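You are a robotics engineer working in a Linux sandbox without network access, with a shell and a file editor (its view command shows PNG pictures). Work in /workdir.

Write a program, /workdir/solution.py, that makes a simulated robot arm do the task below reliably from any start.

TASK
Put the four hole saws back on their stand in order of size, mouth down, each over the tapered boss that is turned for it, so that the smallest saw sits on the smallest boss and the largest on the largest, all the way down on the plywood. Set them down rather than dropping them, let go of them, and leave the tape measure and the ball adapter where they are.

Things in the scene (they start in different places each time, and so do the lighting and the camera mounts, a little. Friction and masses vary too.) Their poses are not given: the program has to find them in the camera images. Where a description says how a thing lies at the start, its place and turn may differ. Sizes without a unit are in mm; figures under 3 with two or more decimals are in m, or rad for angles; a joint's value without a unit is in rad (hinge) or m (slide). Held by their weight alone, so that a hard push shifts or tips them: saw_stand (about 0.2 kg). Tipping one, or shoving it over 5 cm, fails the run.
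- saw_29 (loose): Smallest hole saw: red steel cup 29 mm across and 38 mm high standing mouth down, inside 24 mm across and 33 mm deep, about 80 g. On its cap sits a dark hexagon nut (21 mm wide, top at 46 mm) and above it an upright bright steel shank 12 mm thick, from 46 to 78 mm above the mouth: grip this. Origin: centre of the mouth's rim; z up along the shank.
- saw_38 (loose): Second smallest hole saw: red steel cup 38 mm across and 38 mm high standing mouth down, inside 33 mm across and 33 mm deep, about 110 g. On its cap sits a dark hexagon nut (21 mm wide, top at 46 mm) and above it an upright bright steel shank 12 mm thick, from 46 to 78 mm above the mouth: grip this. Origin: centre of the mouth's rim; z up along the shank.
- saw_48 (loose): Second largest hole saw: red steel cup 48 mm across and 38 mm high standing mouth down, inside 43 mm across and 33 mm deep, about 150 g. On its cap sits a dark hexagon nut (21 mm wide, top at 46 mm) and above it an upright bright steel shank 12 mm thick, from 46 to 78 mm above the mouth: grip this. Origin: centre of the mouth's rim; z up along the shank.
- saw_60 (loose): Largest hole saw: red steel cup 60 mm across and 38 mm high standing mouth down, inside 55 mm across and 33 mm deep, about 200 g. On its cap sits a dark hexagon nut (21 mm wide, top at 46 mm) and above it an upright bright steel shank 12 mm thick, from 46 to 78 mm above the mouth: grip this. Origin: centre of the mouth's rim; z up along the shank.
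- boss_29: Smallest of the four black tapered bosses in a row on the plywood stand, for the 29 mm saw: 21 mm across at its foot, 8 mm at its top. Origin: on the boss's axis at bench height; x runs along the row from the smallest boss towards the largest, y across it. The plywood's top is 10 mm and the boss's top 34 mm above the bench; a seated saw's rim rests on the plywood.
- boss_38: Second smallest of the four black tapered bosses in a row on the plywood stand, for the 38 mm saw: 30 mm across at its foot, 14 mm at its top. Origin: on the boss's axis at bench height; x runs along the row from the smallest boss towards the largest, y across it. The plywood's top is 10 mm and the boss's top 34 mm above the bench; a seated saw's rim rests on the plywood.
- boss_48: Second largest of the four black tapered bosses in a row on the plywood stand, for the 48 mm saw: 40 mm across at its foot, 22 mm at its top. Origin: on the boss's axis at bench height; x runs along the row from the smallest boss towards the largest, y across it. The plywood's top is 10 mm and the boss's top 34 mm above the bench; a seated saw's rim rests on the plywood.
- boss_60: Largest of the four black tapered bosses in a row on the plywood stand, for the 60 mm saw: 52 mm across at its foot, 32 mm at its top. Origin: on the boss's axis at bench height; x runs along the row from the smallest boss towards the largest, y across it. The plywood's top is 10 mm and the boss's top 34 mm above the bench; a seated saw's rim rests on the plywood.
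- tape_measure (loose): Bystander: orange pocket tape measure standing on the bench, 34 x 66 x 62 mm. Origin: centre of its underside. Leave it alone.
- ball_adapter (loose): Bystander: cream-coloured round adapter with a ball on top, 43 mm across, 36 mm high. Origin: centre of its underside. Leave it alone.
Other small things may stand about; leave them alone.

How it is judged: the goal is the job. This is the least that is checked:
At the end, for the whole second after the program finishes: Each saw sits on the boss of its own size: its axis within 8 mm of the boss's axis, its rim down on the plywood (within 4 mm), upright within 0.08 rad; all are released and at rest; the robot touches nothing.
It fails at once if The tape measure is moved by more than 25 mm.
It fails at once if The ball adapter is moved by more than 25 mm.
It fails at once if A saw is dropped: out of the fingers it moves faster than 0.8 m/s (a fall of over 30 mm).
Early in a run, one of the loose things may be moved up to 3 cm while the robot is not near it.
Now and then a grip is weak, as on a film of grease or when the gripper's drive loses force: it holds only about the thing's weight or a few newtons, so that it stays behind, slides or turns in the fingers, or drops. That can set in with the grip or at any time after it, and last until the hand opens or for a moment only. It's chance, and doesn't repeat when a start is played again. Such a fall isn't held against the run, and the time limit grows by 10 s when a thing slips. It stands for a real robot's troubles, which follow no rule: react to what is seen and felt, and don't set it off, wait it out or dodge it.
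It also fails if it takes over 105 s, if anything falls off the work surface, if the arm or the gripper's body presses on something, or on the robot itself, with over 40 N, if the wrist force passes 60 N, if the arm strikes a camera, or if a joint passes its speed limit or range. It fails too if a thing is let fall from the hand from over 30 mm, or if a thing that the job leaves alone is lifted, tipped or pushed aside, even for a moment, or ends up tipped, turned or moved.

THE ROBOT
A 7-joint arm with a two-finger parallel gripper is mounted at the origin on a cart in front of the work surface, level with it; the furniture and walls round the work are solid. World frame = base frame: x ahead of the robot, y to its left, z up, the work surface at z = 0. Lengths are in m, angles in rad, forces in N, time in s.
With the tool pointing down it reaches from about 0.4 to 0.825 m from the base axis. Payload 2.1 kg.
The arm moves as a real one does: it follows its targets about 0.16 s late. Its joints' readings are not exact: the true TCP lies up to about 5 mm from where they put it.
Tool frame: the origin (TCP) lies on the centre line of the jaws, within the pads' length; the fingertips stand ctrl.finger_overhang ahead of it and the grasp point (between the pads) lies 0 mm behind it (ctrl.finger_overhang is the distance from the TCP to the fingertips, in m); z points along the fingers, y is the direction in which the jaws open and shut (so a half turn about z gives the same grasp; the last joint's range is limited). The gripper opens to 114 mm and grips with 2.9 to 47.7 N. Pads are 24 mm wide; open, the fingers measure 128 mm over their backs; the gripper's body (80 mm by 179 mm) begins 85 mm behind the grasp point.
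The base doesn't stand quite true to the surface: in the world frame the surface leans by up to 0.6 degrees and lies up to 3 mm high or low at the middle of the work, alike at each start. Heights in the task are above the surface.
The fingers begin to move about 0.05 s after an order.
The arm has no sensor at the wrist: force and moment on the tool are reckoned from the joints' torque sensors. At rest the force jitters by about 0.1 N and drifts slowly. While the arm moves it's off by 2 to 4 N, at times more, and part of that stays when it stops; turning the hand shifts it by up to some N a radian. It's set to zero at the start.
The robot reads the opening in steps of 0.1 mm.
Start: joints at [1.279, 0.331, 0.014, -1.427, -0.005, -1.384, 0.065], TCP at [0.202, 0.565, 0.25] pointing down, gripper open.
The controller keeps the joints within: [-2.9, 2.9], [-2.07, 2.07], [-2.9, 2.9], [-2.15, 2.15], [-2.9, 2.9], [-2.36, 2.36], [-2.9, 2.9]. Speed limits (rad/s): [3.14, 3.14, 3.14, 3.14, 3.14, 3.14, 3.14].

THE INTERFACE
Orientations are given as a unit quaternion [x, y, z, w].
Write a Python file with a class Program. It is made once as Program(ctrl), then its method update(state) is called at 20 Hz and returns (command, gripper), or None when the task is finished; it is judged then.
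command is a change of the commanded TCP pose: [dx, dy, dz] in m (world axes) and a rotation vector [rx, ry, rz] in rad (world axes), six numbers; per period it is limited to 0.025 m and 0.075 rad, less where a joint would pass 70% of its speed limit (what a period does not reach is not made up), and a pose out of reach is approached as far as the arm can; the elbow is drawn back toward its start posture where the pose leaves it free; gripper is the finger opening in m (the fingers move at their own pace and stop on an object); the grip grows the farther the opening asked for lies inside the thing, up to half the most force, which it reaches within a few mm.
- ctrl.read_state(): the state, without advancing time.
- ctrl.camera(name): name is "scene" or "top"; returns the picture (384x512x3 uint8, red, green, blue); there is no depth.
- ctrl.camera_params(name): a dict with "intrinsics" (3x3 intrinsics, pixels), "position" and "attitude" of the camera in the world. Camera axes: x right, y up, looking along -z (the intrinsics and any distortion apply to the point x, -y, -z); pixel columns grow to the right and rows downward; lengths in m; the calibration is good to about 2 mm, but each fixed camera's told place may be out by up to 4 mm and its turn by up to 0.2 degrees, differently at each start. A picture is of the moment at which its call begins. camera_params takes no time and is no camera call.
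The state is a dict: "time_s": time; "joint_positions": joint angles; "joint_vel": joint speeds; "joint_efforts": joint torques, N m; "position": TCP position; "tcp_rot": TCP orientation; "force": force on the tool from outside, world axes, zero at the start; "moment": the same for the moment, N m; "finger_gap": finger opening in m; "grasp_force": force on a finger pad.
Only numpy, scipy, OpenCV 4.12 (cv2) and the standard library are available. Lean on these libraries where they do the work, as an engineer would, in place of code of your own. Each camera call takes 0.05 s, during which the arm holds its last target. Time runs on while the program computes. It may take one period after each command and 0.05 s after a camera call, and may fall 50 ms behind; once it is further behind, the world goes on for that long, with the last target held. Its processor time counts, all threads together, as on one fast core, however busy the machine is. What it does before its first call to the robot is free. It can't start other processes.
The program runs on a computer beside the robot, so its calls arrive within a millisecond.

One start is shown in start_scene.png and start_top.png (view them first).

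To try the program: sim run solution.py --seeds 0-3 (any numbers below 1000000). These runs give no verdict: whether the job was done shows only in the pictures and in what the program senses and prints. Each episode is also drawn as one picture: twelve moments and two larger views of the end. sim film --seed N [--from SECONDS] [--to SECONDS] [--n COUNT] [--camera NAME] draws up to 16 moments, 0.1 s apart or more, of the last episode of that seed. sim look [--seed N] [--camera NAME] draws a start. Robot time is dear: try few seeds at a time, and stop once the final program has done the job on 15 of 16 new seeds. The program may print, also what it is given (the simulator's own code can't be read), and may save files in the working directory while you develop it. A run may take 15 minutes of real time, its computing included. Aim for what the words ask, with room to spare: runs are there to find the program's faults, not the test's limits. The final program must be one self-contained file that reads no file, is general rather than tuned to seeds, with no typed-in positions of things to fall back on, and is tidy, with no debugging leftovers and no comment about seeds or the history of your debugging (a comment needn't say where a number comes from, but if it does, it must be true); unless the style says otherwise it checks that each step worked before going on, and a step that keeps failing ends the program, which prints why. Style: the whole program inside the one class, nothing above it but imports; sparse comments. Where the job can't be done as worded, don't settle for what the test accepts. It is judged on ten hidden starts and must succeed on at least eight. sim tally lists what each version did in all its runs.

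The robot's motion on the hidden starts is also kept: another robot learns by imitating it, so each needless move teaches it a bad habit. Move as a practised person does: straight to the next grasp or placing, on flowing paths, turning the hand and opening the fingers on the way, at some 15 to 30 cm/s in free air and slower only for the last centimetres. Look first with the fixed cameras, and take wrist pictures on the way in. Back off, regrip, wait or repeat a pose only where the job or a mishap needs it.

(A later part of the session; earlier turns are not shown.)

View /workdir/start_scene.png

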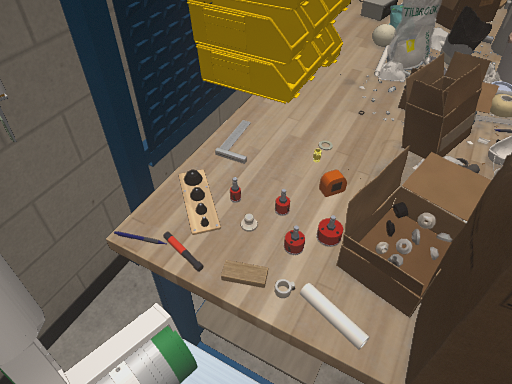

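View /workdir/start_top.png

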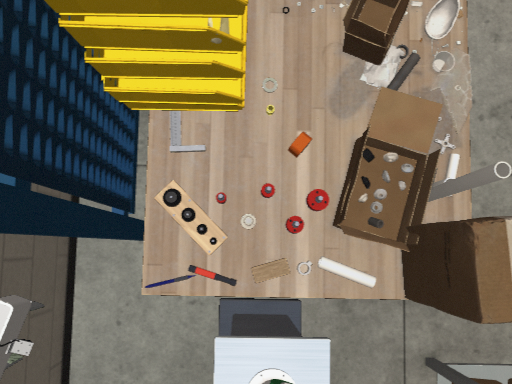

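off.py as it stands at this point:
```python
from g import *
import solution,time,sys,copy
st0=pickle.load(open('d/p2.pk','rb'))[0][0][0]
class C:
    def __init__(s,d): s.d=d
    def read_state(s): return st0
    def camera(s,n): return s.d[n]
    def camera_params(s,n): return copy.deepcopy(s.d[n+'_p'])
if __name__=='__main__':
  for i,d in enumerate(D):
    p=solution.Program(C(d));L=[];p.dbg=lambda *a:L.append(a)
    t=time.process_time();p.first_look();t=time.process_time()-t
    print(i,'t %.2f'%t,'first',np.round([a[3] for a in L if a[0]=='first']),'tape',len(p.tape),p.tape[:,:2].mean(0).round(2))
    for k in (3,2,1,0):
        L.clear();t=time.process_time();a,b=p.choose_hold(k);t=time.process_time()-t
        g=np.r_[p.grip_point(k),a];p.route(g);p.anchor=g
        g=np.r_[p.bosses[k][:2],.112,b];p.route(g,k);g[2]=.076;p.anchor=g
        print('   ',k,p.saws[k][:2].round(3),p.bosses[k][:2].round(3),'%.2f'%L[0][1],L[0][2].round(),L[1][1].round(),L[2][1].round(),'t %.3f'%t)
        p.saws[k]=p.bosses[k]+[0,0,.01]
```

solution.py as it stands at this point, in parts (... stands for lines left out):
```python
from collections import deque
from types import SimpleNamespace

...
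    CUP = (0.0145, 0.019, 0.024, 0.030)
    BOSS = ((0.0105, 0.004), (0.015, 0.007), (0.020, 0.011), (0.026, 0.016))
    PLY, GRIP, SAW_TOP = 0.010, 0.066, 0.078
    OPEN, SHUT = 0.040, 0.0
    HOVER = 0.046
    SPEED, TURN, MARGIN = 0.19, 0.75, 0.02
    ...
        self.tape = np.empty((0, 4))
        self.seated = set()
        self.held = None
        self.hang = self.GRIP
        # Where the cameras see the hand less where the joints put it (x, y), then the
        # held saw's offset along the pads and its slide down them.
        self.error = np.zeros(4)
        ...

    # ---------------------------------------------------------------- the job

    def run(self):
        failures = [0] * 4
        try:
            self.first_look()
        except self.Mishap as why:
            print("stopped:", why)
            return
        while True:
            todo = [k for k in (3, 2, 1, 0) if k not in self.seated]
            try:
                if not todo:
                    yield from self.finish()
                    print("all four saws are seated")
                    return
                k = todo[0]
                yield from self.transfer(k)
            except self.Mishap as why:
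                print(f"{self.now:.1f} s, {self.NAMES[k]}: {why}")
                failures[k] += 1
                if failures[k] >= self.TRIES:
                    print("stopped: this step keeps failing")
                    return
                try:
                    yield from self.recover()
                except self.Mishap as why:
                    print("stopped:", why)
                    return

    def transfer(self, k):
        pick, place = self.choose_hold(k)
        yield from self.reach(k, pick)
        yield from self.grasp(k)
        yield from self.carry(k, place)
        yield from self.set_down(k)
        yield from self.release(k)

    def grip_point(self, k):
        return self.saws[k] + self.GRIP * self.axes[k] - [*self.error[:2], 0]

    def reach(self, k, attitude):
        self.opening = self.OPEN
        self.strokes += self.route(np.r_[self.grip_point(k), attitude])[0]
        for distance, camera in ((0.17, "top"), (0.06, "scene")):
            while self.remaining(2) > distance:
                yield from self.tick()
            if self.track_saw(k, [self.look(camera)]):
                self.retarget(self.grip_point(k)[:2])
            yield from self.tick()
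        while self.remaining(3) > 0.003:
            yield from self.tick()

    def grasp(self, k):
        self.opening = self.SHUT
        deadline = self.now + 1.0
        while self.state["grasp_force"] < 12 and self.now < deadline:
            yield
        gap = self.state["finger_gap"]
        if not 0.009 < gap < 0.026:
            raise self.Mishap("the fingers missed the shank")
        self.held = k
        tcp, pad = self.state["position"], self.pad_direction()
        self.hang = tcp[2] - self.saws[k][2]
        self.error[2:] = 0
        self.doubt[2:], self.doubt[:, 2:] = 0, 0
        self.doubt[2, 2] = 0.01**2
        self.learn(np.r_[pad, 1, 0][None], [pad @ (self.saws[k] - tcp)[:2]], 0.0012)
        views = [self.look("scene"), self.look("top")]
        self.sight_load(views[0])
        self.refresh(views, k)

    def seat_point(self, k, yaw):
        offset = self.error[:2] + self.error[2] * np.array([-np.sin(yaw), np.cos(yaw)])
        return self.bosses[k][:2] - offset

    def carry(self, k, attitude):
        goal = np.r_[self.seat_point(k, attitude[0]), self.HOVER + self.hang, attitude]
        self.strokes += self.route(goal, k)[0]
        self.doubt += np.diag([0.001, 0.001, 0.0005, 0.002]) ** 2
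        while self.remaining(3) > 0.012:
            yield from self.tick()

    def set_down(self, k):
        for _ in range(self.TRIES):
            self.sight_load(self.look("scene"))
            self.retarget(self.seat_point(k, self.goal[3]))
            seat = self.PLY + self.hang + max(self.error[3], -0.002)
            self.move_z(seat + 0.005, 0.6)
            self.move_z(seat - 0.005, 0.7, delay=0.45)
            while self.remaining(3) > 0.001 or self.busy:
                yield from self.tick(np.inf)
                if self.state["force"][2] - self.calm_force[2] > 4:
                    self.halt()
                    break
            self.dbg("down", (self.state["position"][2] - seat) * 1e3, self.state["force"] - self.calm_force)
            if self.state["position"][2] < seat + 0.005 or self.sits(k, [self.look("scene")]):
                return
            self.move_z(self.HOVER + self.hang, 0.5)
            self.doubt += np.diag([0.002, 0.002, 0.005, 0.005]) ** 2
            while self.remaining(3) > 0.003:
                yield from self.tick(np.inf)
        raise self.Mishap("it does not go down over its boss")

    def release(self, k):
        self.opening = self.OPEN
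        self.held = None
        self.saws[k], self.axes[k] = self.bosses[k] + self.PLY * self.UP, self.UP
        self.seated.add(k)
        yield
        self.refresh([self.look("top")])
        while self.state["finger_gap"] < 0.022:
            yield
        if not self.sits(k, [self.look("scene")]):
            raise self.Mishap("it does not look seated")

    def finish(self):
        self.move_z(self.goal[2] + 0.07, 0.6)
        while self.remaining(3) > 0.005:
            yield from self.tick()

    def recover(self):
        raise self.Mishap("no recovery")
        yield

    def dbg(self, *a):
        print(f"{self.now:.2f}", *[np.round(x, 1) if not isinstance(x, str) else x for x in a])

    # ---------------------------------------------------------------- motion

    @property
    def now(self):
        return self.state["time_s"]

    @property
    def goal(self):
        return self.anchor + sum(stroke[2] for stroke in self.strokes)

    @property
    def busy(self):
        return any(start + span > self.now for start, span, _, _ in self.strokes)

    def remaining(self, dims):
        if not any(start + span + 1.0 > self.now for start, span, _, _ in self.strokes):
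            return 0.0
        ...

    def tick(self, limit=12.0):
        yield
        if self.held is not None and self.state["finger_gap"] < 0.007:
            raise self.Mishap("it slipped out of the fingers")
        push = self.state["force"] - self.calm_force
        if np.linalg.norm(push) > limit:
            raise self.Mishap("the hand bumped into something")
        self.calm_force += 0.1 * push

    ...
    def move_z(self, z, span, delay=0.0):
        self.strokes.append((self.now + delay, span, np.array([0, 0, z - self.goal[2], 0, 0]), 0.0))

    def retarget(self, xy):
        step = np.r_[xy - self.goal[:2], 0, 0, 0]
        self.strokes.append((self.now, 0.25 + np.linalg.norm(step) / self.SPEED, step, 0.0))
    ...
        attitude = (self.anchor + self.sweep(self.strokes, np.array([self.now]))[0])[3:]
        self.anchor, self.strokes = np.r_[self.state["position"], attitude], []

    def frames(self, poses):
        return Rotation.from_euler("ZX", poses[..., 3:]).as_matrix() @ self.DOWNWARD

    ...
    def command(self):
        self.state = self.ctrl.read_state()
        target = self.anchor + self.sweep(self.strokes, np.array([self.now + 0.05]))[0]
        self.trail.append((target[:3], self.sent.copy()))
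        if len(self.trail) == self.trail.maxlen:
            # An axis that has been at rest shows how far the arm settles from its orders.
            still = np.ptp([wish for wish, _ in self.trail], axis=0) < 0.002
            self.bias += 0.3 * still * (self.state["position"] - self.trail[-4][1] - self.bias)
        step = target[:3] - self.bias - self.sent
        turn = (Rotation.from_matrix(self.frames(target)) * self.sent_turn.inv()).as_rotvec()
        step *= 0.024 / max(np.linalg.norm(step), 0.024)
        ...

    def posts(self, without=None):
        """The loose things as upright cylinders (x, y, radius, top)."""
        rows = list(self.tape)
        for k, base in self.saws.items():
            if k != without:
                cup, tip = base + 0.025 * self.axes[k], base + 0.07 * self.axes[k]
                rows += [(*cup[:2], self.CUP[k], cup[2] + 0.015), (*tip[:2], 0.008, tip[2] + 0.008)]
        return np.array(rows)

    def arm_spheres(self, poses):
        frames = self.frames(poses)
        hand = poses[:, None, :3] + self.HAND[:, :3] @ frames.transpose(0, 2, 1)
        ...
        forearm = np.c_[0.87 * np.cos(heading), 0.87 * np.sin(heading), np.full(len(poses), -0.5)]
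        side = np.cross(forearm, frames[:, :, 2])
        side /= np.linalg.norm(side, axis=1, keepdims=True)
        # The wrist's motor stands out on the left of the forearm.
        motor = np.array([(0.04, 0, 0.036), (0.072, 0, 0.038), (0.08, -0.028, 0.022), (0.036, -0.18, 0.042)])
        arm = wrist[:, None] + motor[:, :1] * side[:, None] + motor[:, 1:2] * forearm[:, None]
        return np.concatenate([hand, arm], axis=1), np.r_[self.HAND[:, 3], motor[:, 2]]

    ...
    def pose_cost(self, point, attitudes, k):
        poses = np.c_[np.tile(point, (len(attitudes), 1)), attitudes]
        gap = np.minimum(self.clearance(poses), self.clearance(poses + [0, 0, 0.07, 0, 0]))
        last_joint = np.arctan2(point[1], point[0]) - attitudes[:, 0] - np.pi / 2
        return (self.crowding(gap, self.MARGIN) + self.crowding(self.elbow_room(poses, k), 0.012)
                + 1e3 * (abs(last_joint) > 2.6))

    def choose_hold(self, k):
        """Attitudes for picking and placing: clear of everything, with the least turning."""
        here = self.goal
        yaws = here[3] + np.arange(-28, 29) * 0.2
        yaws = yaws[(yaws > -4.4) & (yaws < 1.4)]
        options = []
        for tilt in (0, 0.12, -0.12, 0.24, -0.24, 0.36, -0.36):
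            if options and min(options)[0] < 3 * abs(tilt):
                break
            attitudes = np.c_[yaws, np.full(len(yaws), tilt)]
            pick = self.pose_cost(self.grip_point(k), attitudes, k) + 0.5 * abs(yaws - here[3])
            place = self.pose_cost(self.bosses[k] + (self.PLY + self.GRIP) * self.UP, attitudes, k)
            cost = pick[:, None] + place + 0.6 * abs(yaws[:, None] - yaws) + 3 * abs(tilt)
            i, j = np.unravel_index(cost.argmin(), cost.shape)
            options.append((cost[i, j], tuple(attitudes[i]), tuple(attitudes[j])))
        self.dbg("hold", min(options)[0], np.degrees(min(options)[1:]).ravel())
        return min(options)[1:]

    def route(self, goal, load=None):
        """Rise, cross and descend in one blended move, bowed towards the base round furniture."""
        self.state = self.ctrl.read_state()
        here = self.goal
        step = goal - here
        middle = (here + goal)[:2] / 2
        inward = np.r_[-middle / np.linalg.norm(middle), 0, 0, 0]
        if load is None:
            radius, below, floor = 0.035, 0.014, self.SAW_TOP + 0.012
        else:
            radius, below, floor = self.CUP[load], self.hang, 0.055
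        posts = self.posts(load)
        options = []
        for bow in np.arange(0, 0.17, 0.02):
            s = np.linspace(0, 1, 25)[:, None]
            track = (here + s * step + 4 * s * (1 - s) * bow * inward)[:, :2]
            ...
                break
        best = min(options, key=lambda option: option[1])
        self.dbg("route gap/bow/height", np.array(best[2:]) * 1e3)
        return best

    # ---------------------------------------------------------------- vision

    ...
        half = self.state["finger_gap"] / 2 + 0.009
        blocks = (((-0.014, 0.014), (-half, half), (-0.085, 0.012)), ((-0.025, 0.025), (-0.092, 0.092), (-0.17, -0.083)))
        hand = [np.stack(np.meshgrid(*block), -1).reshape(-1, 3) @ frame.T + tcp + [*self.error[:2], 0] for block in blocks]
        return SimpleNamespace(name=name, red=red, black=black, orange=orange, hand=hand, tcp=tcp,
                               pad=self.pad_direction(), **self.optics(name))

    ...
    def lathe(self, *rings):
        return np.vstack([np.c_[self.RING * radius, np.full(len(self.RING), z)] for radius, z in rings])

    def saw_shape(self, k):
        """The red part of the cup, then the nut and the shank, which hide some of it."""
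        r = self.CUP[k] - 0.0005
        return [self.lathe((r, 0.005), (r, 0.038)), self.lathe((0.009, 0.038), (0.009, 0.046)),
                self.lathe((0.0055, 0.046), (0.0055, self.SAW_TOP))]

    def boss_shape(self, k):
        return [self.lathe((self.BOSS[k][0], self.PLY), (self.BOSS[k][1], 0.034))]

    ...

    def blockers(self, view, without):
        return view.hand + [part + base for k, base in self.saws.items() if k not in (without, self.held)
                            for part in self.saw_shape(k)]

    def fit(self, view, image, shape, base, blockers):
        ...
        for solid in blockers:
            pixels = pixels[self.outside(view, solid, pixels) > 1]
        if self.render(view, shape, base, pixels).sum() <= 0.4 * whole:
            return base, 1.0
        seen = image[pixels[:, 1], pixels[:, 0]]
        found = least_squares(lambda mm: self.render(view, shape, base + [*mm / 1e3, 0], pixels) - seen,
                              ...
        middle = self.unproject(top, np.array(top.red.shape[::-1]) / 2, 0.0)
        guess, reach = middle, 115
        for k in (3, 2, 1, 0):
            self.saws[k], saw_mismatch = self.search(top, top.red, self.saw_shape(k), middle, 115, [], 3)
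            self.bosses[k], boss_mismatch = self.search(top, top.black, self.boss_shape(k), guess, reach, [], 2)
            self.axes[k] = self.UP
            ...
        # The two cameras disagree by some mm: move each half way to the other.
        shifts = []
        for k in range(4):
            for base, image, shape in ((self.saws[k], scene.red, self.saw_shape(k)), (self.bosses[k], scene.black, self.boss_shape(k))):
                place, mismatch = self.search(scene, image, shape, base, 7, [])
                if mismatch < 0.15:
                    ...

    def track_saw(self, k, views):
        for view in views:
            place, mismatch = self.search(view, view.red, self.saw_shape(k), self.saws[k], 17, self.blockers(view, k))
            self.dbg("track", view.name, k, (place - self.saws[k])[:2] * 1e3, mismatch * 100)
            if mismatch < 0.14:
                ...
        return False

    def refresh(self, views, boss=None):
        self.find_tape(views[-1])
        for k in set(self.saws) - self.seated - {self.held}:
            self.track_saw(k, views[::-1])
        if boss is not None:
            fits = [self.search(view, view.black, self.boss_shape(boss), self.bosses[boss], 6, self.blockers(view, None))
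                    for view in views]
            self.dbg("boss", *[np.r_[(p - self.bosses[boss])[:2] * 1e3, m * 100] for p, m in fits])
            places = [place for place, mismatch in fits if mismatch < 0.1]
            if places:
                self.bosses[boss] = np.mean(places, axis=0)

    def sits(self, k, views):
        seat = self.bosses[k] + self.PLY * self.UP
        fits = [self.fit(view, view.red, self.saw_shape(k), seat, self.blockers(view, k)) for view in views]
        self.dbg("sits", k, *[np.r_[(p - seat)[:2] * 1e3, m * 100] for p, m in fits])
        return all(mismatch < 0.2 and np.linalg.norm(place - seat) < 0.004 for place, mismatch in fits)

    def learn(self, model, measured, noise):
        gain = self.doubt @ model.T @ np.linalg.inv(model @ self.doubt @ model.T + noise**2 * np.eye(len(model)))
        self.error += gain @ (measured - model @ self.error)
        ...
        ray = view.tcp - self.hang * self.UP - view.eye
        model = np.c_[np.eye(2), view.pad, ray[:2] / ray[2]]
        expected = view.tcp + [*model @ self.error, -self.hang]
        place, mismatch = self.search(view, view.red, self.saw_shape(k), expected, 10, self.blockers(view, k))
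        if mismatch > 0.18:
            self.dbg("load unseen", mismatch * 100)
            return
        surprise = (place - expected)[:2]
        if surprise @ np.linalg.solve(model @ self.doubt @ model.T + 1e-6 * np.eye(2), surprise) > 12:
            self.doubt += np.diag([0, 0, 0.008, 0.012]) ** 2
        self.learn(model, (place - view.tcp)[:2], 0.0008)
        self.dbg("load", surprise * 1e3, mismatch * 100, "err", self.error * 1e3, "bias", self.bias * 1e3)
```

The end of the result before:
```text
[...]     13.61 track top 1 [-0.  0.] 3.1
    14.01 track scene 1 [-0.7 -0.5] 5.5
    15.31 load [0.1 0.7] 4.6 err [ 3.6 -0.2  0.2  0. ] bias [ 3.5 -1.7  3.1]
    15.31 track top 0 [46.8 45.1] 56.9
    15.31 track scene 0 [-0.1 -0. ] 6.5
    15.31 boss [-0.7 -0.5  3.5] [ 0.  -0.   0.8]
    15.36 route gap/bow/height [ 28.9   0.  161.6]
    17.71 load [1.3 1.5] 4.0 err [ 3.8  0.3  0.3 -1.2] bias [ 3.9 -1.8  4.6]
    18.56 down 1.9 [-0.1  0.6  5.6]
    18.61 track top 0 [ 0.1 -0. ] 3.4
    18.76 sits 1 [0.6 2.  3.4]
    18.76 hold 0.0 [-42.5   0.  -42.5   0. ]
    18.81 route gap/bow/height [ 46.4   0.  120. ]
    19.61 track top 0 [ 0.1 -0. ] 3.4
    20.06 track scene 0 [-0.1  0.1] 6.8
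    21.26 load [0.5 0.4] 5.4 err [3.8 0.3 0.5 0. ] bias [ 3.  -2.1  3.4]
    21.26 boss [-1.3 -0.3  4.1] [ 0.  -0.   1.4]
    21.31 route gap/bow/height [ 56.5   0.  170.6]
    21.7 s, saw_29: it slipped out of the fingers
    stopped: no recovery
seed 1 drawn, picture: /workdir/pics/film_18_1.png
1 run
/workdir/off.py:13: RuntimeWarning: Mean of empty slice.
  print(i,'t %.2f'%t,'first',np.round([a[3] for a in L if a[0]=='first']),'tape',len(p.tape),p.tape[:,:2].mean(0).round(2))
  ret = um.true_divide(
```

View /workdir/pics/film_18_1.png

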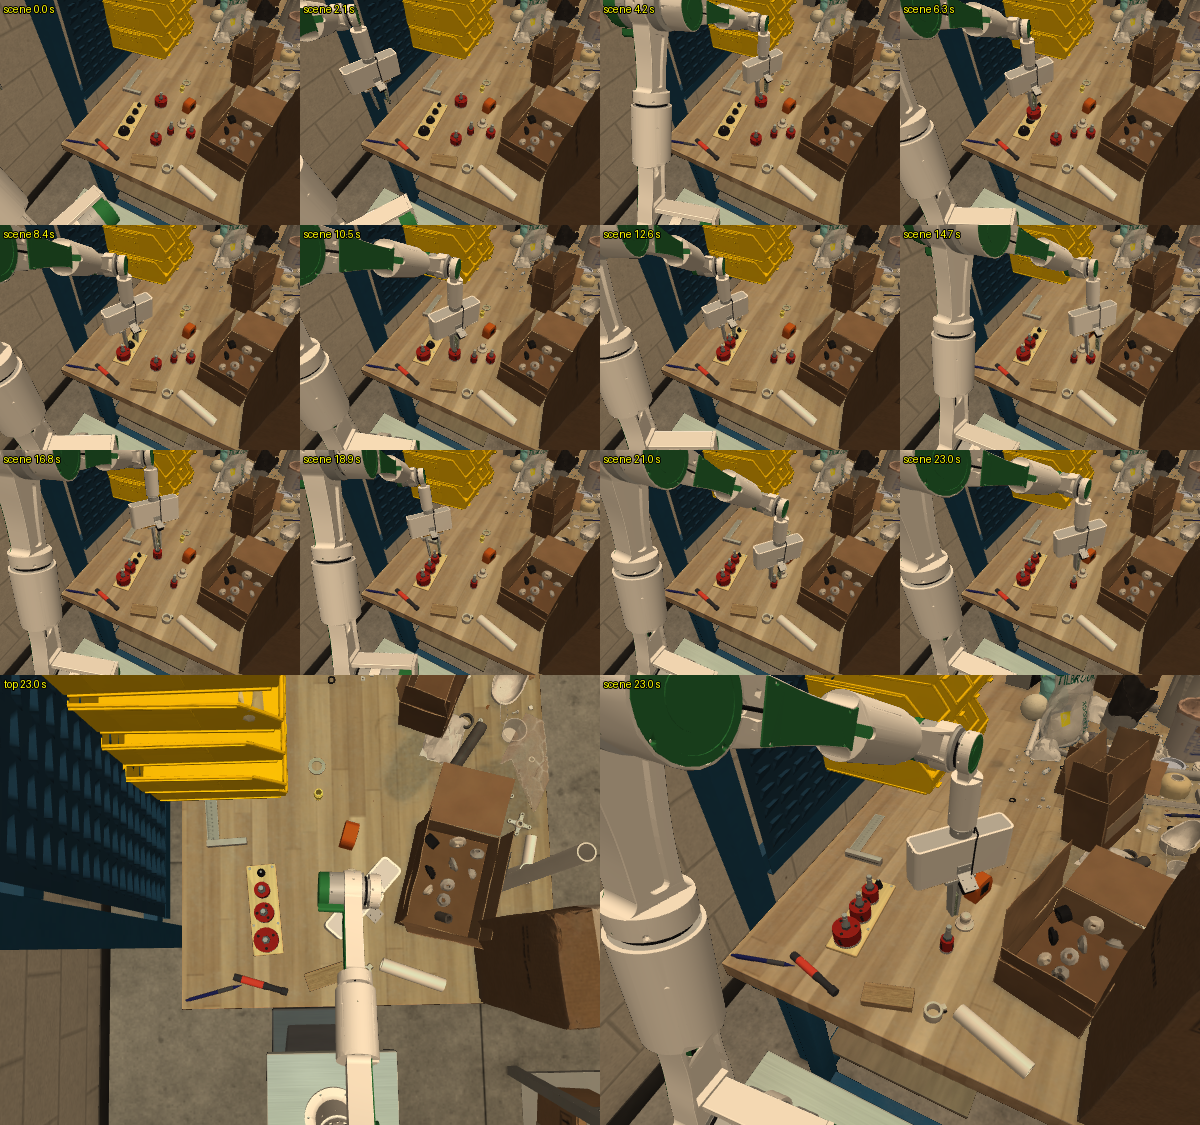

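```bash
cd /workdir; python3 - <<'E'
s=open('solution.py').read()
def between(a,b,new):
    global s
    i=s.index(a); j=s.index(b,i); s=s[:i]+new+s[j:]
def rep(a,b):
    global s
    assert s.count(a)==1,(a,s.count(a)); s=s.replace(a,b)
between("    def run(self):","    def dbg(",'''    def run(self):
        failures = Counter()
        try:
            self.first_look()
            while True:
                k = max(set(self.saws) - self.seated, default=None)
                try:
                    if k is None:
                        yield from self.finish()
                        print("all four saws are seated")
                        return
                    if self.held is None:
                        yield from self.reach(k)
                        yield from self.grasp(k)
                    yield from self.carry(k)
                    yield from self.set_down(k, failures[k] > 1)
                    yield from self.release(k)
                except self.Mishap as why:
                    step = "last check" if k is None else self.NAMES[k]
                    print(f"{self.now:.1f} s, {step}: {why}")
                    failures[k] += 1
                    if failures[k] >= self.TRIES:
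                        raise self.Mishap(f"{step} keeps failing")
                    yield from self.recover(k)
        except self.Mishap as why:
            print("stopped:", why)

    def grip_point(self, k):
        return self.saws[k] + self.GRIP * self.axes[k] - [*self.error[:2], 0]

    def reach(self, k):
        self.opening = self.OPEN
        pick, self.placing = self.choose_hold(k)
        point = self.grip_point(k)
        low = point[2] < 0.045
        self.strokes += self.route(np.r_[point + 0.016 * low * self.UP, pick])
        for distance, camera in ((0.17, "top"), (0.06, "scene")):
            if camera == "top" and self.remaining(2) < distance:
                continue
            while self.remaining(2) > distance:
                yield from self.tick()
            if self.track_saw(k, [self.look(camera)]):
                if np.linalg.norm(self.grip_point(k)[:2] - self.goal[:2]) > 0.008:
                    pick, self.placing = self.choose_hold(k)
                self.retarget(self.grip_point(k)[:2], pick)
            yield from self.tick()
        while self.remaining(3) > 0.003:
            yield from self.tick()
        if low and (yield from self.feel_down(point[2] + 0.016, point[2] + 0.002)):
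            self.move_z(self.goal[2] + 0.002, 0.1)

    def grasp(self, k):
        self.opening = self.SHUT
        deadline = self.now + 1.0
        while self.state["grasp_force"] < 12 and self.now < deadline:
            yield
        self.dbg("grasp", self.state["finger_gap"] * 1e3, self.state["grasp_force"])
        if not 0.009 < self.state["finger_gap"] < 0.026:
            raise self.Mishap("the fingers missed the shank")
        self.held = k
        tcp, pad = self.state["position"], self.pad_direction()
        self.hang = (tcp + [*self.error[:2], 0] - self.saws[k]) @ self.axes[k]
        self.error[2:] = 0
        self.doubt[2:], self.doubt[:, 2:] = 0, 0
        self.doubt[2, 2] = 0.007**2
        views = [self.look("scene"), self.look("top")]
        if self.axes[k][2] == 1:
            self.learn(np.r_[pad, 1, 0][None], [pad @ (self.saws[k] - tcp)[:2]], 0.0012)
            self.sight_load(views[0])
        self.refresh(views, k)

    def seat_point(self, k):
        yaw = self.placing[0]
        return self.bosses[k][:2] - self.error[:2] - self.error[2] * np.array([-np.sin(yaw), np.cos(yaw)])

    def carry(self, k):
        self.strokes += self.route(np.r_[self.seat_point(k), self.HOVER + self.hang + self.error[3], self.placing], k)
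        self.doubt += np.diag([0.001, 0.001, 0.0005, 0.002]) ** 2
        while self.remaining(3) > 0.012:
            yield from self.tick()

    def set_down(self, k, lenient):
        self.sight_load(self.look("scene"))
        self.retarget(self.seat_point(k), self.placing)
        seat = self.PLY + self.hang + max(self.error[3], -0.002)
        yield from self.feel_down(seat + 0.006, seat - 0.008)
        short = self.state["position"][2] - seat
        self.dbg("down", short * 1e3, self.state["force"] - self.calm_force)
        if short > (0.016 if lenient else 0.005) and not self.sits(k, self.look("scene")):
            raise self.Mishap("it does not go down over its boss")

    def release(self, k):
        self.opening = self.OPEN
        self.held = None
        self.saws[k], self.axes[k] = self.bosses[k] + self.PLY * self.UP, self.UP
        self.seated.add(k)
        yield
        self.refresh([self.look("top")])
        deadline = self.now + 1.0
        while self.state["finger_gap"] < 0.022 and self.now < deadline:
            yield
        if self.sits(k, self.look("scene")) is False:
            raise self.Mishap("it does not look seated")

    def finish(self):
        self.move_z(max(self.goal[2], 0.14), 0.6)
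        while self.remaining(3) > 0.005:
            yield from self.tick()
        view = self.look("scene")
        if any(self.sits(k, view) is False for k in self.saws):
            raise self.Mishap("a saw is off its boss")

    def recover(self, k):
        self.halt()
        if self.held is not None and self.state["finger_gap"] > self.EMPTY:
            self.doubt += np.diag([0.002, 0.002, 0.005, 0.005]) ** 2
            self.move_z(self.goal[2] + 0.03, 0.45)
            while self.remaining(3) > 0.003:
                yield
            self.refresh([self.look("scene")], k)
            return
        self.held, self.opening = None, self.OPEN
        self.move_z(max(self.goal[2], 0.115), 0.5)
        while self.remaining(3) > 0.004 or self.state["finger_gap"] < 0.03 and self.remaining(3):
            yield
        if k is not None and k not in self.seated and self.axes[k][2] == 1:
            before = self.saws[k]
            if self.track_saw(k, [self.look("scene")]) and np.linalg.norm(self.saws[k] - before) < 0.012:
                return
        attitudes = np.c_[self.yaws(), np.zeros_like(self.yaws())]
        cost = self.pose_cost(self.ASIDE, attitudes, k) + abs(attitudes[:, 0] - self.goal[3])
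        self.strokes += self.route(np.r_[self.ASIDE, attitudes[cost.argmin()]])
        while self.remaining(3) > 0.02:
            yield from self.tick(25.0)
        for _ in range(self.TRIES):
            if self.survey():
                return
            yield
        raise self.Mishap("a fallen saw cannot be made out")

''')
rep("from collections import deque","from collections import Counter, deque")
rep("OPEN, SHUT = 0.040, 0.0","OPEN, SHUT, EMPTY = 0.040, 0.0, 0.007")
rep("    TRIES = 4\n","    TRIES = 5\n    ASIDE = np.array([0.30, 0.25, 0.17])  # here the arm hides nothing from the cameras\n")
rep('self.state["finger_gap"] < 0.007','self.state["finger_gap"] < self.EMPTY')
rep("        self.hang = self.GRIP\n","        self.placing = None\n        self.hang = self.GRIP\n")
rep('''            raise self.Mishap("the hand bumped''','''            self.halt(yielding=True)\n            raise self.Mishap("the hand bumped''')
between("    def retarget(","    def frames(",'''    def feel_down(self, slow_from, lowest):
        """Goes down until something is touched, the last stretch slowly; tells whether it was."""
        drop = max(self.goal[2] - slow_from, 0)
        span = 0.3 + drop / 0.1 if drop > 0.001 else 0.15
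        self.move_z(self.goal[2] - drop, span)
        self.move_z(lowest, 0.85, delay=span - 0.2)
        while self.busy or self.remaining(3) > 0.002:
            yield from self.tick(np.inf)
            if self.state["force"][2] - self.calm_force[2] > 3.5:
                self.halt(yielding=True)
                return True
        return False

    def retarget(self, xy, attitude):
        step = np.r_[xy, self.goal[2], attitude] - self.goal
        span = 0.25 + max(np.linalg.norm(step[:2]) / self.SPEED, np.linalg.norm(step[3:]) / self.TURN)
        self.strokes.append((self.now, span, step, 0.0))

    def halt(self, yielding=False):
        self.anchor = self.anchor + self.sweep(self.strokes, np.array([self.now]))[0]
        self.strokes = []
        if yielding:
            self.anchor[:3] = self.state["position"]

''')
between("        self.trail.append(","        step = target[:3]",'''        self.trail.append((target, self.sent.copy()))
        if len(self.trail) == self.trail.maxlen:
            # An axis that has been at rest shows how far the arm settles from its orders.
            still = np.ptp([wish for wish, _ in self.trail], axis=0) < 0.002
            self.bias += 0.3 * still[:3] * (self.state["position"] - self.trail[-4][1] - self.bias)
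            off = (Rotation.from_quat(self.state["tcp_rot"]) * self.sent_turn.inv()).as_rotvec()
            if still[3:].all() and np.linalg.norm(off) > 0.03:
                self.sent_turn = Rotation.from_rotvec(0.1 * off) * self.sent_turn
''')
rep("        rows = list(self.tape)\n","        rows = list(self.tape) + [(*base[:2], self.BOSS[k][0], 0.034) for k, base in self.bosses.items()]\n")
rep("self.CUP[k], cup[2] + 0.015)","self.CUP[k], cup[2] + reach)")
rep("                rows += [(*cup","                reach = 0.013 + self.CUP[k] * np.linalg.norm(self.axes[k][:2])\n                rows += [(*cup")
between("    def arm_spheres(","        # The wrist's motor",'''    def posture(self, poses):
        """With the elbow up: the forearm's direction, the wrist's axis, and whether the joints allow it."""
        upper, fore, shoulder = 0.475, 0.452, 0.214
        x, y, z = self.frames(poses).transpose(2, 0, 1)
        wrist = poses[:, :3] + self.HAND[-1, 2] * z - shoulder * self.UP
        span = np.linalg.norm(wrist, axis=1)
        heading = np.arctan2(wrist[:, 1], wrist[:, 0]) + 0.05
        elbow = np.arccos(np.clip((span**2 - upper**2 - fore**2) / (2 * upper * fore), -1, 1))
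        pitch = np.arccos(wrist[:, 2] / span) + np.arcsin(np.clip(upper * np.sin(elbow) / span, -1, 1))
        forearm = np.c_[np.sin(pitch) * np.cos(heading), np.sin(pitch) * np.sin(heading), np.cos(pitch)]
        side = np.cross(forearm, z)
        side /= np.linalg.norm(side, axis=1, keepdims=True)
        bend = np.arccos(np.clip((forearm * z).sum(axis=1), -1, 1))
        rough = heading - poses[:, 3] - np.pi / 2
        roll = rough + np.angle(-((side * y).sum(axis=1) + 1j * (side * x).sum(axis=1)) * np.exp(-1j * rough))
        twist = side[:, 1] * np.cos(heading) - side[:, 0] * np.sin(heading)
        allowed = (0.4 < elbow) & (elbow < 2.1) & (0.35 < bend) & (bend < 2.25) & (abs(roll) < 2.6) & (twist > -0.1)
        return forearm, side, allowed

    def arm_spheres(self, poses):
        hand = poses[:, None, :3] + self.HAND[:, :3] @ self.frames(poses).transpose(0, 2, 1)
        forearm, side, _ = self.posture(poses)
''')
rep("arm = wrist[:, None] + motor","arm = hand[:, -1:] + motor")
between("        last_joint =","    def route(",'''        return (self.crowding(gap, self.MARGIN) + self.crowding(self.elbow_room(poses, k), 0.012)
                + 1e3 * ~self.posture(poses)[2])

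    def yaws(self):
        yaws = self.goal[3] + np.arange(-30, 31) * 0.2
        return yaws[(yaws > -4.6) & (yaws < 1.6)]

    def choose_hold(self, k):
        """Attitudes for picking and placing: clear of everything, with the least turning.
        The hand keeps its tilt to the shank, so a leaning saw comes upright on the way."""
        axis, yaws = self.axes[k], self.yaws()
        if axis[2] == 1:
            tilts = np.arange(-3, 4) * 0.12
            along = np.c_[yaws, np.zeros_like(yaws)]
        else:
            tilts = np.arange(-8, 9) * 0.16
            turns = np.arange(-3, 2)
            along = np.c_[np.arctan2(axis[1], axis[0]) + np.pi * (turns + 0.5), np.arccos(axis[2]) * (-1.0) ** turns]
        options = []
        for tilt in sorted(tilts, key=abs):
            if options and min(options)[0] < 3 * abs(tilt):
                break
            picks, places = along + [0, tilt], np.c_[yaws, np.full(len(yaws), tilt)]
            pick = (self.pose_cost(self.grip_point(k), picks, k) + 0.5 * abs(picks[:, 0] - self.goal[3])
                    + 20 * np.maximum(abs(picks[:, 1]) - 0.7, 0))
            place = self.pose_cost(self.bosses[k] + (self.PLY + self.GRIP) * self.UP, places, k)
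            cost = pick[:, None] + place + 0.6 * abs(picks[:, :1] - yaws) + 3 * abs(tilt)
            i, j = np.unravel_index(cost.argmin(), cost.shape)
            options.append((cost[i, j], tuple(picks[i]), tuple(places[j])))
        self.dbg("hold", min(options)[0], np.degrees(min(options)[1:]).ravel())
        if min(options)[0] > 100:
            raise self.Mishap("no hold on it is clear and within reach")
        return min(options)[1:]

''')
rep('''        middle = (here + goal)[:2] / 2
''','''        if step[2] <= 0 and np.linalg.norm(step[:2]) < 0.012 and np.linalg.norm(step[3:]) < 0.05:
            return [(self.now, 0.3, step * [1, 1, 0, 1, 1], 0.0),
                    (self.now, 0.4 - step[2] / 0.16, step * [0, 0, 1, 0, 0], 0.0)]
        middle = (here + goal)[:2] / 2
''')
rep("radius, below, floor = self.CUP[load], self.hang, 0.055","radius, below, floor = self.CUP[load], self.hang + self.error[3], 0.055")
rep("        return best\n","        return best[0]\n")
rep("220 < cv2","150 < cv2")
rep('''        return SimpleNamespace(name=name, red=red, black=black, orange=orange,''','''        return SimpleNamespace(name=name, red=red, black=black, orange=orange, warmth=(r - b) / total,''')
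between("    def saw_shape(","    def boss_shape(",'''    def saw_parts(self, k, axis):
        """The red part of the cup, the nut and the shank, from the centre of the mouth."""
        r = self.CUP[k] - 0.0005
        turn = Rotation.from_euler("ZY", [np.arctan2(axis[1], axis[0]), np.arccos(axis[2])]).as_matrix()
        sizes = ((r, 0.005, 0.038), (0.009, 0.038, 0.046), (0.0055, 0.046, self.SAW_TOP))
        return [self.lathe((radius, low), (radius, high)) @ turn.T for radius, low, high in sizes]

    def saw_shape(self, view, k, base, axis=UP):
        """The cup, then the parts that hide some of it from this camera."""
        parts = self.saw_parts(k, axis)
        return parts if (view.eye - base) @ axis > 0 else parts[:1]

''')
rep("for part in self.saw_shape(k)]","for part in self.saw_parts(k, self.axes[k])]")
rep("top.red, self.saw_shape(k), middle","top.red, self.saw_parts(k, self.UP), middle")
rep("scene.red, self.saw_shape(k))","scene.red, self.saw_parts(k, self.UP))")
rep('''            place, mismatch = self.search(view, view.red, self.saw_shape(k), self.saws[k], 17''','''            shape = self.saw_shape(view, k, self.saws[k], self.axes[k])
            place, mismatch = self.search(view, view.red, shape, self.saws[k], 17''')
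rep("self.saw_shape(k), expected","self.saw_parts(k, self.UP), expected")
rep("return base, 1.0","return base, np.inf")
rep("        self.find_tape(views[-1])\n","        if views[-1].name == \"top\":\n            self.find_tape(views[-1])\n")
rep("[0, 0, 0.008, 0.012]","[0, 0, 0.0025, 0.012]")
between("    def sits(","    def learn(",'''    def sits(self, k, view):
        """Whether the saw is seen down on its boss; None where too much of it is hidden."""
        seat = self.bosses[k] + self.PLY * self.UP
        place, mismatch = self.fit(view, view.red, self.saw_parts(k, self.UP), seat, self.blockers(view, k))
        self.dbg("sits", k, (place - seat)[:2] * 1e3, mismatch * 100)
        if np.isinf(mismatch):
            return None
        return bool(mismatch < 0.25 and np.linalg.norm(place - seat) < 0.0055)

    def survey(self):
        """Finds everything anew, however the saws lie; tells whether all were found."""
        views = scene, top = self.look("scene"), self.look("top")
        self.find_tape(top)
        lost = []
        for k, base in self.saws.items():
            place, mismatch = self.fit(top, top.red, self.saw_parts(k, self.UP), base, [])
            other, other_mismatch = self.fit(scene, scene.red, self.saw_parts(k, self.UP), place, self.blockers(scene, k))
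            agree = other_mismatch > 0.2 and k not in self.seated or np.linalg.norm(other - place) < 0.003
            self.dbg("survey", k, (place - base) * 1e3, mismatch * 100, (other - place) * 1e3, other_mismatch * 100)
            if self.axes[k][2] == 1 and mismatch < 0.1 and agree:
                self.saws[k] = place
                if k in self.seated:
                    self.bosses[k] = place * [1, 1, 0]
            else:
                lost.append(k)
        for k in lost:
            self.seated.discard(k)
            del self.saws[k]
        complete = True
        for k in lost[::-1]:
            found = self.find_fallen(k, views)
            complete &= found is not None
            self.saws[k], self.axes[k] = found or (self.bosses[k], self.UP)
        for k in set(self.saws) - self.seated:
            self.track_boss(k, views, 12)
            off = self.saws[k] - self.bosses[k] - self.PLY * self.UP
            if self.axes[k][2] == 1 and np.linalg.norm(off[:2]) < 0.012 and abs(off[2]) < 0.003:
                self.seated.add(k)
                self.bosses[k] = self.saws[k] * [1, 1, 0]
        return complete

    def find_fallen(self, k, views):
        """The saw's origin and axis, fitted in both views to each red patch not accounted for."""
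        top = views[-1]
        patches = (top.red > 0.5).astype(np.uint8)
        for solid in self.blockers(top, k):
            hull = cv2.convexHull(self.project(top, solid).round().astype(np.int32))
            cv2.drawContours(patches, [hull], 0, 0, cv2.FILLED)
            cv2.drawContours(patches, [hull], 0, 0, 2)
        patches = cv2.morphologyEx(patches, cv2.MORPH_CLOSE, np.ones((3, 3), np.uint8))
        _, _, stats, centres = cv2.connectedComponentsWithStats(patches)
        fits = [self.fit_pose(k, views, centre) for centre, area in zip(centres[1:], stats[1:, 4]) if 20 < area < 800]
        self.dbg("fallen", k, *[np.r_[f[0] * 100, f[1] * 1e3, f[2] * 100] for f in fits])
        mismatch, base, axis = min(fits, key=lambda fit: fit[0], default=(1, None, None))
        if mismatch > 0.3:
            return None
        return base, self.UP if axis[2] > 0.985 else axis

    def fit_pose(self, k, views, spot):
        top, radius = views[-1], self.CUP[k]
        samples = []
        for view in views:
            pixels = self.window(view, self.unproject(top, spot[None], 0.03), 28)[2]
            warmth = view.warmth[pixels[:, 1], pixels[:, 0]]
            steel = np.clip((np.median(warmth) - warmth - 0.02) / 0.05, 0, 1)
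            free = np.all([self.outside(view, solid, pixels) > 1 for solid in self.blockers(view, k)], axis=0)
            pixels = pixels[free]
            samples.append((view, pixels, view.red[pixels[:, 1], pixels[:, 0]], steel[free]))

        def unpack(x):
            axis = Rotation.from_rotvec([x[3] / 30, x[4] / 30, 0]).apply(self.UP)
            return x[:3] / 1e3 - 0.021 * axis, axis

        def residuals(x):
            base, axis = unpack(x)
            parts = self.saw_parts(k, axis)
            lowest = min((part + base)[:, 2].min() for part in parts) - 0.005 * axis[2]
            rows = [[1e3 * min(lowest, 0), 30 * lowest]]
            for view, pixels, red, steel in samples:
                cup, nut, shank = (self.render(view, [part], base, pixels) for part in parts)
                if (view.eye - base) @ axis > 0:
                    cup = cup * (1 - nut) * (1 - shank)
                rows += [cup - red, shank * (1 - cup) * (1 - steel)]
            return np.concatenate(rows)

        starts = [(z, 0, 0) for z in (0.021, 0.035, 0.05)]
        starts += [(z, *(30 * lean * way)) for z, lean in ((radius + 0.002, 1.57), (0.035, 0.6)) for way in self.RING[::3]]
        starts = [np.r_[1e3 * self.unproject(top, spot, z), turn] for z, *turn in starts]
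        starts.sort(key=lambda x: np.square(residuals(x)).sum())
        best = min((least_squares(residuals, x, ftol=5e-3, max_nfev=15, x_scale=3.0) for x in starts[:3]),
                   key=lambda fit: fit.cost)
        base, axis = unpack(best.x)
        _, pixels, red, _ = samples[-1]
        model = self.render(top, self.saw_shape(top, k, base, axis), base, pixels)
        near = self.outside(top, self.saw_parts(k, axis)[0] + base, pixels) < 4
        return np.maximum(abs(model - red) - 0.3, 0)[near].sum() / max(model.sum(), 1), base, axis

''')
between("        if boss is not None:","    def sits(",'''        if boss is not None:
            self.track_boss(boss, views, 6)

    def track_boss(self, k, views, reach):
        fits = [self.search(view, view.black, self.boss_shape(k), self.bosses[k], reach, self.blockers(view, None))
                for view in views]
        self.dbg("boss", *[np.r_[(p - self.bosses[k])[:2] * 1e3, m * 100] for p, m in fits])
        places = [place for place, mismatch in fits if mismatch < 0.1]
        if places:
            self.bosses[k] = np.mean(places, axis=0)

''')
open('solution.py','w').write(s)
E
cat > mk.py <<'E'
import sys
s=open('solution.py').read()
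s+='''
import pickle,os,time
Base=Program
class Program(Base):
    def __init__(s,c):
        s.log=[];s.tag=str(int(time.time()*1000)%10**8);s.n=0;Base.__init__(s,c)
    def update(s,st):
        s.log.append((st,s.goal,s.held,s.opening));r=Base.update(s,st)
        if r is None or len(s.log)%100==0: pickle.dump(s.log,open('/workdir/d/log_%s.pk'%s.tag,'wb'))
        if r is None: print('tag',s.tag)
        return r
    def survey(s):
        s.n+=1
        pickle.dump(dict(top=s.ctrl.camera('top'),scene=s.ctrl.camera('scene'),st=s.ctrl.read_state(),me={k:getattr(s,k) for k in('cameras','saws','axes','bosses','seated','error','tape','anchor','strokes')}),open('/workdir/d/sv_%s_%d.pk'%(s.tag,s.n),'wb'))
        return Base.survey(s)
'''
if len(sys.argv)>1: s+=open(sys.argv[1]).read()
open('dev.py','w').write(s)
E
python3 mk.py; OMP_NUM_THREADS=1 python3 off.py | awk 'NR%5==1' ; sim run dev.py --seeds 0-3 | grep -v -e first -e "track"
```

```text
0 t 0.24 first [3. 2. 3. 3.] tape 21 [ 0.68 -0.05]
1 t 0.19 first [1. 1. 2. 4.] tape 22 [ 0.67 -0.07]
2 t 0.19 first [1. 1. 2. 4.] tape 19 [ 0.68 -0.06]
3 t 0.17 first [1. 2. 2. 3.] tape 22 [ 0.69 -0.06]
4 t 0.17 first [1. 1. 2. 2.] tape 21 [ 0.68 -0.08]
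5 t 0.19 first [1. 1. 1. 3.] tape 19 [ 0.68 -0.07]
6 t 0.19 first [1. 1. 1. 3.] tape 20 [ 0.68 -0.08]
7 t 0.19 first [2. 3. 5. 4.] tape 18 [ 0.68 -0.06]
8 t 0.17 first [1. 2. 3. 7.] tape 19 [ 0.67 -0.07]
9 t 0.17 first [1. 1. 2. 2.] tape 21 [ 0.69 -0.05]
10 t 0.19 first [2. 3. 2. 5.] tape 18 [ 0.67 -0.05]
11 t 0.22 first [2. 2. 2. 5.] tape 20 [ 0.67 -0.07]
12 t 0.22 first [3. 7. 2. 3.] tape 20 [ 0.68 -0.06]
13 t 0.21 first [2. 2. 3. 3.] tape 18 [ 0.68 -0.06]
14 t 0.17 first [1. 3. 2. 3.] tape 21 [ 0.69 -0.07]
15 t 0.18 first [2. 3. 2. 5.] tape 20 [ 0.68 -0.05]
seed 0: ran (28.03 s, 0.08 s of it while the program computed)
  peaks (forces smoothed over 0.04 s; joint_speed as a share of its limit): {'wrist_N': 12.35, 'joint_speed': 0.59}
  printed:
    0.05 shift [-3.2 -0.1  0. ] 8
    0.05 hold 0.0 [-19.5   0.  -19.5   0. ]
    0.18 route gap/bow/height [ 19.2  20.  110. ]
    4.53 grasp 11.3 23.9
    4.58 load [ 5.4 -1.1] 3.8 err [ 5.  -1.5  0.8  0. ] bias [ 2.6 -1.6  2.3]
    4.58 boss [ 9.8 13.4  1.2] [ 9.6 13.1  0.9]
    4.63 route gap/bow/height [ 38.5   0.  120.6]
    6.18 load [2.8 3.3] 6.3 err [ 5.5 -0.8  1.3 -2.8] bias [ 1.  -2.6  4.5]
    6.98 down 2.7 [-1.1 -0.4  4.8]
    7.18 sits 3 [2.  2.2] 7.2
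    7.18 hold 0.0 [-19.5   0.  -19.5   0. ]
    7.23 route gap/bow/height [ 39.7   0.  120. ]
    9.73 grasp 11.3 23.8
    9.78 load [0.1 0.7] 5.8 err [ 5.5 -0.6  0.8  0. ] bias [ 3.1 -2.3  3.4]
    9.78 boss [ 9.2 12.8  6.1] [ 9.8 13.3  1.1]
    9.83 route gap/bow/height [  7.9   0.  170.8]
    12.33 load [2.6 2.7] 5.7 err [ 5.9 -0.1  1.1 -2.4] bias [ 3.1 -2.   3.5]
    13.18 down 2.5 [-1.6 -0.   5.3]
    13.38 sits 2 [1.8 1.8] 7.5
    13.38 hold 0.6 [-42.5   6.9 -42.5   6.9]
    13.43 route gap/bow/height [  8.9   0.  120. ]
    16.03 grasp 11.3 23.8
    16.08 load [ 1.7 -0.8] 6.5 err [ 5.4 -2.4  3.   0. ] bias [ 3.2 -1.3  3.4]
    16.08 boss [-1.  12.3  inf] [ 9.5 12.9  3.4]
    16.13 route gap/bow/height [ 14.5   0.  170.1]
    18.58 load [4.3 4.1] 7.5 err [ 5.9 -1.6  3.5 -3.6] bias [ 3.7 -1.8  4.5]
    19.43 down 2.6 [-3.7 -1.5  8.5]
    19.63 sits 1 [0. 0.] inf
    19.63 hold 1.5 [-42.5   6.9 -42.5   6.9]
    19.68 route gap/bow/height [ 15.7   0.  120. ]
    22.33 grasp 11.3 23.7
    22.38 load [ 1.6 -0.3] 10.5 err [ 6.3 -2.   1.9  0. ] bias [ 3.3 -1.5  3.6]
    22.38 boss [ 5.2 19.8  inf] [ 9.3 13.   2.5]
    22.43 route gap/bow/height [  6.6   0.  169.5]
    24.88 load [3.3 4. ] 8.5 err [ 6.5 -1.1  2.4 -3. ] bias [ 2.9 -2.4  3.6]
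    25.73 down 2.7 [-1.9 -0.6  6.6]
    25.93 sits 0 [0. 0.] inf
    26.68 sits 3 [1.8 1.8] 6.4
    26.68 sits 2 [0.8 0.8] 7.2
    26.68 sits 1 [0. 0.] inf
    26.68 sits 0 [0. 0.] inf
    all four saws are seated
    tag 15342459
seed 1: ran (26.81 s, 0.06 s of it while the program computed)
  peaks (forces smoothed over 0.04 s; joint_speed as a share of its limit): {'wrist_N': 10.53, 'joint_speed': 0.22}
  printed:
    0.05 shift [ 4.1 -4.5  0. ] 8
    0.05 hold 0.1 [-31.   0. -31.   0.]
    0.16 route gap/bow/height [ 21.5  80.  110. ]
    4.86 grasp 11.3 23.9
    4.91 load [ 3.3 -0.9] 2.9 err [ 2.9 -1.4  0.9  0. ] bias [ 2.5 -2.2  2.2]
    4.91 boss [0.4 0.4 1. ] [-0.1  0.1  5.9]
    4.96 route gap/bow/height [ 22.2   0.  120.6]
    6.66 load [1.5 2.1] 3.1 err [ 3.  -0.7  1.2 -1.6] bias [ 2.  -2.6  5.3]
    7.46 down 2.1 [-2.3  0.   6.5]
    7.66 sits 3 [1.1 1.5] 3.3
    7.66 hold 0.0 [-31.   0. -31.   0.]
    7.71 route gap/bow/height [ 99.1   0.  120. ]
    9.81 grasp 11.3 23.8
    9.86 load [0.4 0.7] 3.9 err [ 3.1 -0.6  0.6  0. ] bias [ 3.  -2.8  3.5]
    9.86 boss [ 5.2 -3.   inf] [ 0.  -0.   0.6]
    9.91 route gap/bow/height [ 92.6   0.  130.6]
    11.41 load [1.5 0.5] 4.1 err [ 3.6 -0.6  0.7 -1. ] bias [ 0.8 -3.1  3.6]
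    12.31 down 1.2 [-1.1  0.2  7.1]
    12.51 sits 2 [2.  0.9] 4.4
    12.51 hold 1.1 [-42.5 -13.8 -42.5 -13.8]
    12.56 route gap/bow/height [ 17.2   0.  120. ]
    15.26 grasp 11.3 23.9
    15.31 load [0.1 0.8] 4.8 err [ 3.8 -0.1  0.3  0. ] bias [ 3.5 -1.7  3.1]
    15.31 boss [-0.7 -0.5  3.5] [ 0.  -0.   0.8]
    15.36 route gap/bow/height [ 28.7   0.  161.5]
    17.71 load [1.4 1.6] 4.1 err [ 3.9  0.5  0.4 -1.3] bias [ 3.9 -1.8  4.6]
    18.56 down 2.0 [-0.2  0.3  5.1]
    18.76 sits 1 [0.5 2. ] 3.4
    18.76 hold 0.0 [-42.5   0.  -42.5   0. ]
    18.81 route gap/bow/height [ 46.2   0.  120. ]
    21.21 grasp 11.3 23.8
    21.26 load [0.5 0.3] 5.9 err [4.  0.5 0.4 0. ] bias [ 3.  -2.1  3.4]
    21.26 boss [-1.4 -0.3  4. ] [ 0.  -0.   1.4]
    21.31 route gap/bow/height [ 56.3   0.  170.6]
    23.61 load [1.4 0.7] 6.0 err [ 4.3  0.5  0.5 -1. ] bias [ 3.6 -1.9  3.9]
    24.51 down 1.3 [-1.   0.4  5.4]
    24.71 sits 0 [-0.  2.] 1.6
    25.46 sits 3 [0.6 1.1] 4.1
    25.46 sits 2 [0.7 0.3] 4.8
    25.46 sits 1 [1.  0.9] 4.5
    25.46 sits 0 [0.2 1.9] 4.2
    all four saws are seated
    tag 15342441
seed 2: ran (32.66 s, 0.06 s of it while the program computed)
  peaks (forces smoothed over 0.04 s; joint_speed as a share of its limit): {'wrist_N': 8.86, 'joint_speed': 0.33}
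  printed:
    0.05 shift [-5.4  2.7  0. ] 8
    0.05 hold 0.0 [-19.5   0.  -19.5   0. ]
    0.16 route gap/bow/height [ 30.4   0.  110. ]
    4.61 grasp 11.3 23.9
    4.66 load [ 3.5 -0.6] 2.0 err [ 3.2 -1.1  0.1  0. ] bias [ 2.9 -2.3  2.9]
    4.66 boss [ 0.1 -0.1  1.1] [-0.  -0.   1.3]
    4.71 route gap/bow/height [ 78.2   0.  162.2]
    6.71 load [1.8 1.6] 2.7 err [ 3.6 -0.8  0.4 -1.5] bias [ 3.6 -2.1  1.7]
    7.66 down 2.0 [-0.9 -1.   6.5]
    7.86 sits 3 [2.3 1. ] 3.1
    7.86 hold 0.0 [-19.5   0.  -19.5   0. ]
    7.91 route gap/bow/height [ 60.8   0.  120. ]
    10.36 grasp 11.3 23.8
    10.41 load [0.6 0.5] 3.2 err [ 4.  -0.5  1.1  0. ] bias [ 2.9 -1.6  3.4]
    10.41 boss [-0.3 -0.6  3.9] [-0.  -0.   1.4]
    10.46 route gap/bow/height [ 35.6   0.  130.5]
    12.31 load [1.8 2.4] 3.7 err [ 4.1  0.1  1.5 -1.8] bias [ 0.8 -2.6  3.7]
    13.16 down 2.5 [-1.4 -0.7  7. ]
    13.36 sits 2 [2.6 1.1] 3.0
    13.36 hold 0.4 [-19.5   6.9 -19.5   6.9]
    13.41 route gap/bow/height [ 36.6   0.  120. ]
    16.16 grasp 11.3 23.8
    16.21 load [0.3 0.8] 3.8 err [4.2 0.3 1.2 0. ] bias [ 3.2 -2.1  3.5]
    16.21 boss [  3.9 -17.    inf] [-0.  -0.   1.8]
    16.26 route gap/bow/height [ 27.2   0.  170. ]
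    18.96 load [3.4 3.3] 3.5 err [ 4.8  0.9  1.6 -2.9] bias [ 3.6 -2.   3.9]
    19.76 down 2.9 [ 0.4 -1.6  3.9]
    19.96 sits 1 [0. 0.] inf
    19.96 hold 0.7 [-19.5  13.8 -19.5  13.8]
    20.01 route gap/bow/height [ 28.   0. 120.]
    22.51 grasp 11.3 23.8
    22.56 load [1.3 1. ] 4.0 err [5.4 1.3 2.3 0. ] bias [ 2.9 -3.6  3.2]
    22.56 boss [  9.6 -10.5   inf] [ 0.  -0.   2.3]
    22.61 route gap/bow/height [ 31.    0.  170.1]
    23.0 s, saw_29: it slipped out of the fingers
    23.36 hold 0.7 [-19.5  13.8 -19.5  13.8]
    24.71 grasp 11.3 23.8
    24.76 load [0.5 0.7] 4.6 err [5.7 1.6 2.1 0. ] bias [ 3.2 -2.5  3. ]
    24.76 boss [  9.6 -10.5   inf] [-0. -0.  3.]
    24.81 route gap/bow/height [ 31.1   0.  172.1]
    25.2 s, saw_29: it slipped out of the fingers
    25.56 hold 0.7 [-19.5  13.8 -19.5  13.8]
    26.96 grasp 11.3 23.8
    27.01 load [0.  0.5] 4.2 err [5.7 1.8 0.5 0. ] bias [ 3.2 -1.9  3. ]
    27.01 boss [  9.6 -10.5   inf] [-0.   0.   2.3]
    27.06 route gap/bow/height [ 30.    0.  172.2]
    29.51 load [2.3 2.6] 4.9 err [ 5.9  2.2  0.9 -2.1] bias [ 3.5 -1.9  3.8]
    30.36 down 2.3 [-0.6 -0.3  5.5]
    30.56 sits 0 [0. 0.] inf
    31.31 sits 3 [1.8 1. ] 3.4
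    31.31 sits 2 [1.6 0.7] 4.1
    31.31 sits 1 [ 1.1 -0.5] 5.8
    31.31 sits 0 [2.1 0.3] 2.6
    all four saws are seated
    tag 15342657
seed 3: ran (27.93 s, 0.08 s of it while the program computed)
  peaks (forces smoothed over 0.04 s; joint_speed as a share of its limit): {'wrist_N': 12.24, 'joint_speed': 0.47}
  printed:
    0.05 shift [0.7 4.  0. ] 8
    0.05 hold 1.4 [ -42.5   -6.9 -122.7   -6.9]
    0.18 route gap/bow/height [ 26.5  20.  110. ]
    5.23 grasp 11.3 23.9
    5.28 load [ 3.7 -4.1] 3.4 err [ 4.2 -3.3  1.2  0. ] bias [ 2.2 -1.6  1.6]
    5.28 boss [-0.6 -1.   1. ] [ 0.  -0.   0.7]
    5.33 route gap/bow/height [ 16.    0.  161.5]
    8.18 load [ 1.3 -0.8] 3.3 err [ 3.9 -4.   2.2 -0.7] bias [ 4.  -2.   5.5]
    8.98 down 1.8 [ 0.8 -0.1  4.4]
    9.18 sits 3 [1.9 0.9] 3.0
    9.18 hold 0.0 [-122.7    0.  -122.7    0. ]
    9.23 route gap/bow/height [ 14.8   0.  120. ]
    11.58 grasp 11.3 23.8
    11.63 load [0.8 0.4] 3.3 err [ 4.4 -3.7 -0.4  0. ] bias [ 3.1 -1.4  3.2]
    11.63 boss [-0.2 -0.5  2. ] [-0. -0.  1.]
    11.68 route gap/bow/height [ 30.    0.  130.7]
    13.28 load unseen inf
    14.18 down 0.5 [-0.6  0.5  5.7]
    14.38 sits 2 [1.1 0.4] 4.8
    14.38 hold 0.0 [-122.7    0.  -122.7    0. ]
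    14.43 route gap/bow/height [ 30.4   0.  120. ]
    17.23 grasp 11.3 23.8
    17.28 load [ 0.  -1.1] 3.2 err [ 4.  -4.2  0.6  0. ] bias [ 3.2 -2.3  3.3]
    17.28 boss [-0.4 -0.2  1.4] [ 0.  -0.   2.2]
    17.33 route gap/bow/height [ 39.9   0.  131.1]
    19.28 load unseen inf
    20.18 down 0.6 [-0.4 -0.6  4.8]
    20.38 sits 1 [1.1 1.4] 6.1
    20.38 hold 0.3 [-88.3   0.  -88.3   0. ]
    20.43 route gap/bow/height [ 70.2   0.  120. ]
    22.88 grasp 11.3 23.8
    22.93 load [0.4 0.1] 8.1 err [ 4.1 -4.2  0.8  0. ] bias [ 2.5 -0.8  3.3]
    22.93 boss [ 0.2 -0.6  2.5] [0.  0.  4.3]
    22.98 route gap/bow/height [ 86.6   0.  129.4]
    24.73 load unseen inf
    25.63 down 0.4 [-1.4 -1.1  9.1]
    25.83 sits 0 [1.5 0.5] 5.1
    26.58 sits 3 [ 2.  -0.4] 3.8
    26.58 sits 2 [0. 0.] inf
    26.58 sits 1 [ 0.9 -0.4] 6.5
    26.58 sits 0 [0.4 0.8] 6.8
    all four saws are seated
    tag 15342454
seed 0 drawn, picture: /workdir/pics/film_22_0.png
seed 1 drawn, picture: /workdir/pics/film_22_1.png
seed 2 drawn, picture: /workdir/pics/film_22_2.png
seed 3 drawn, picture: /workdir/pics/film_22_3.png
4 run
```

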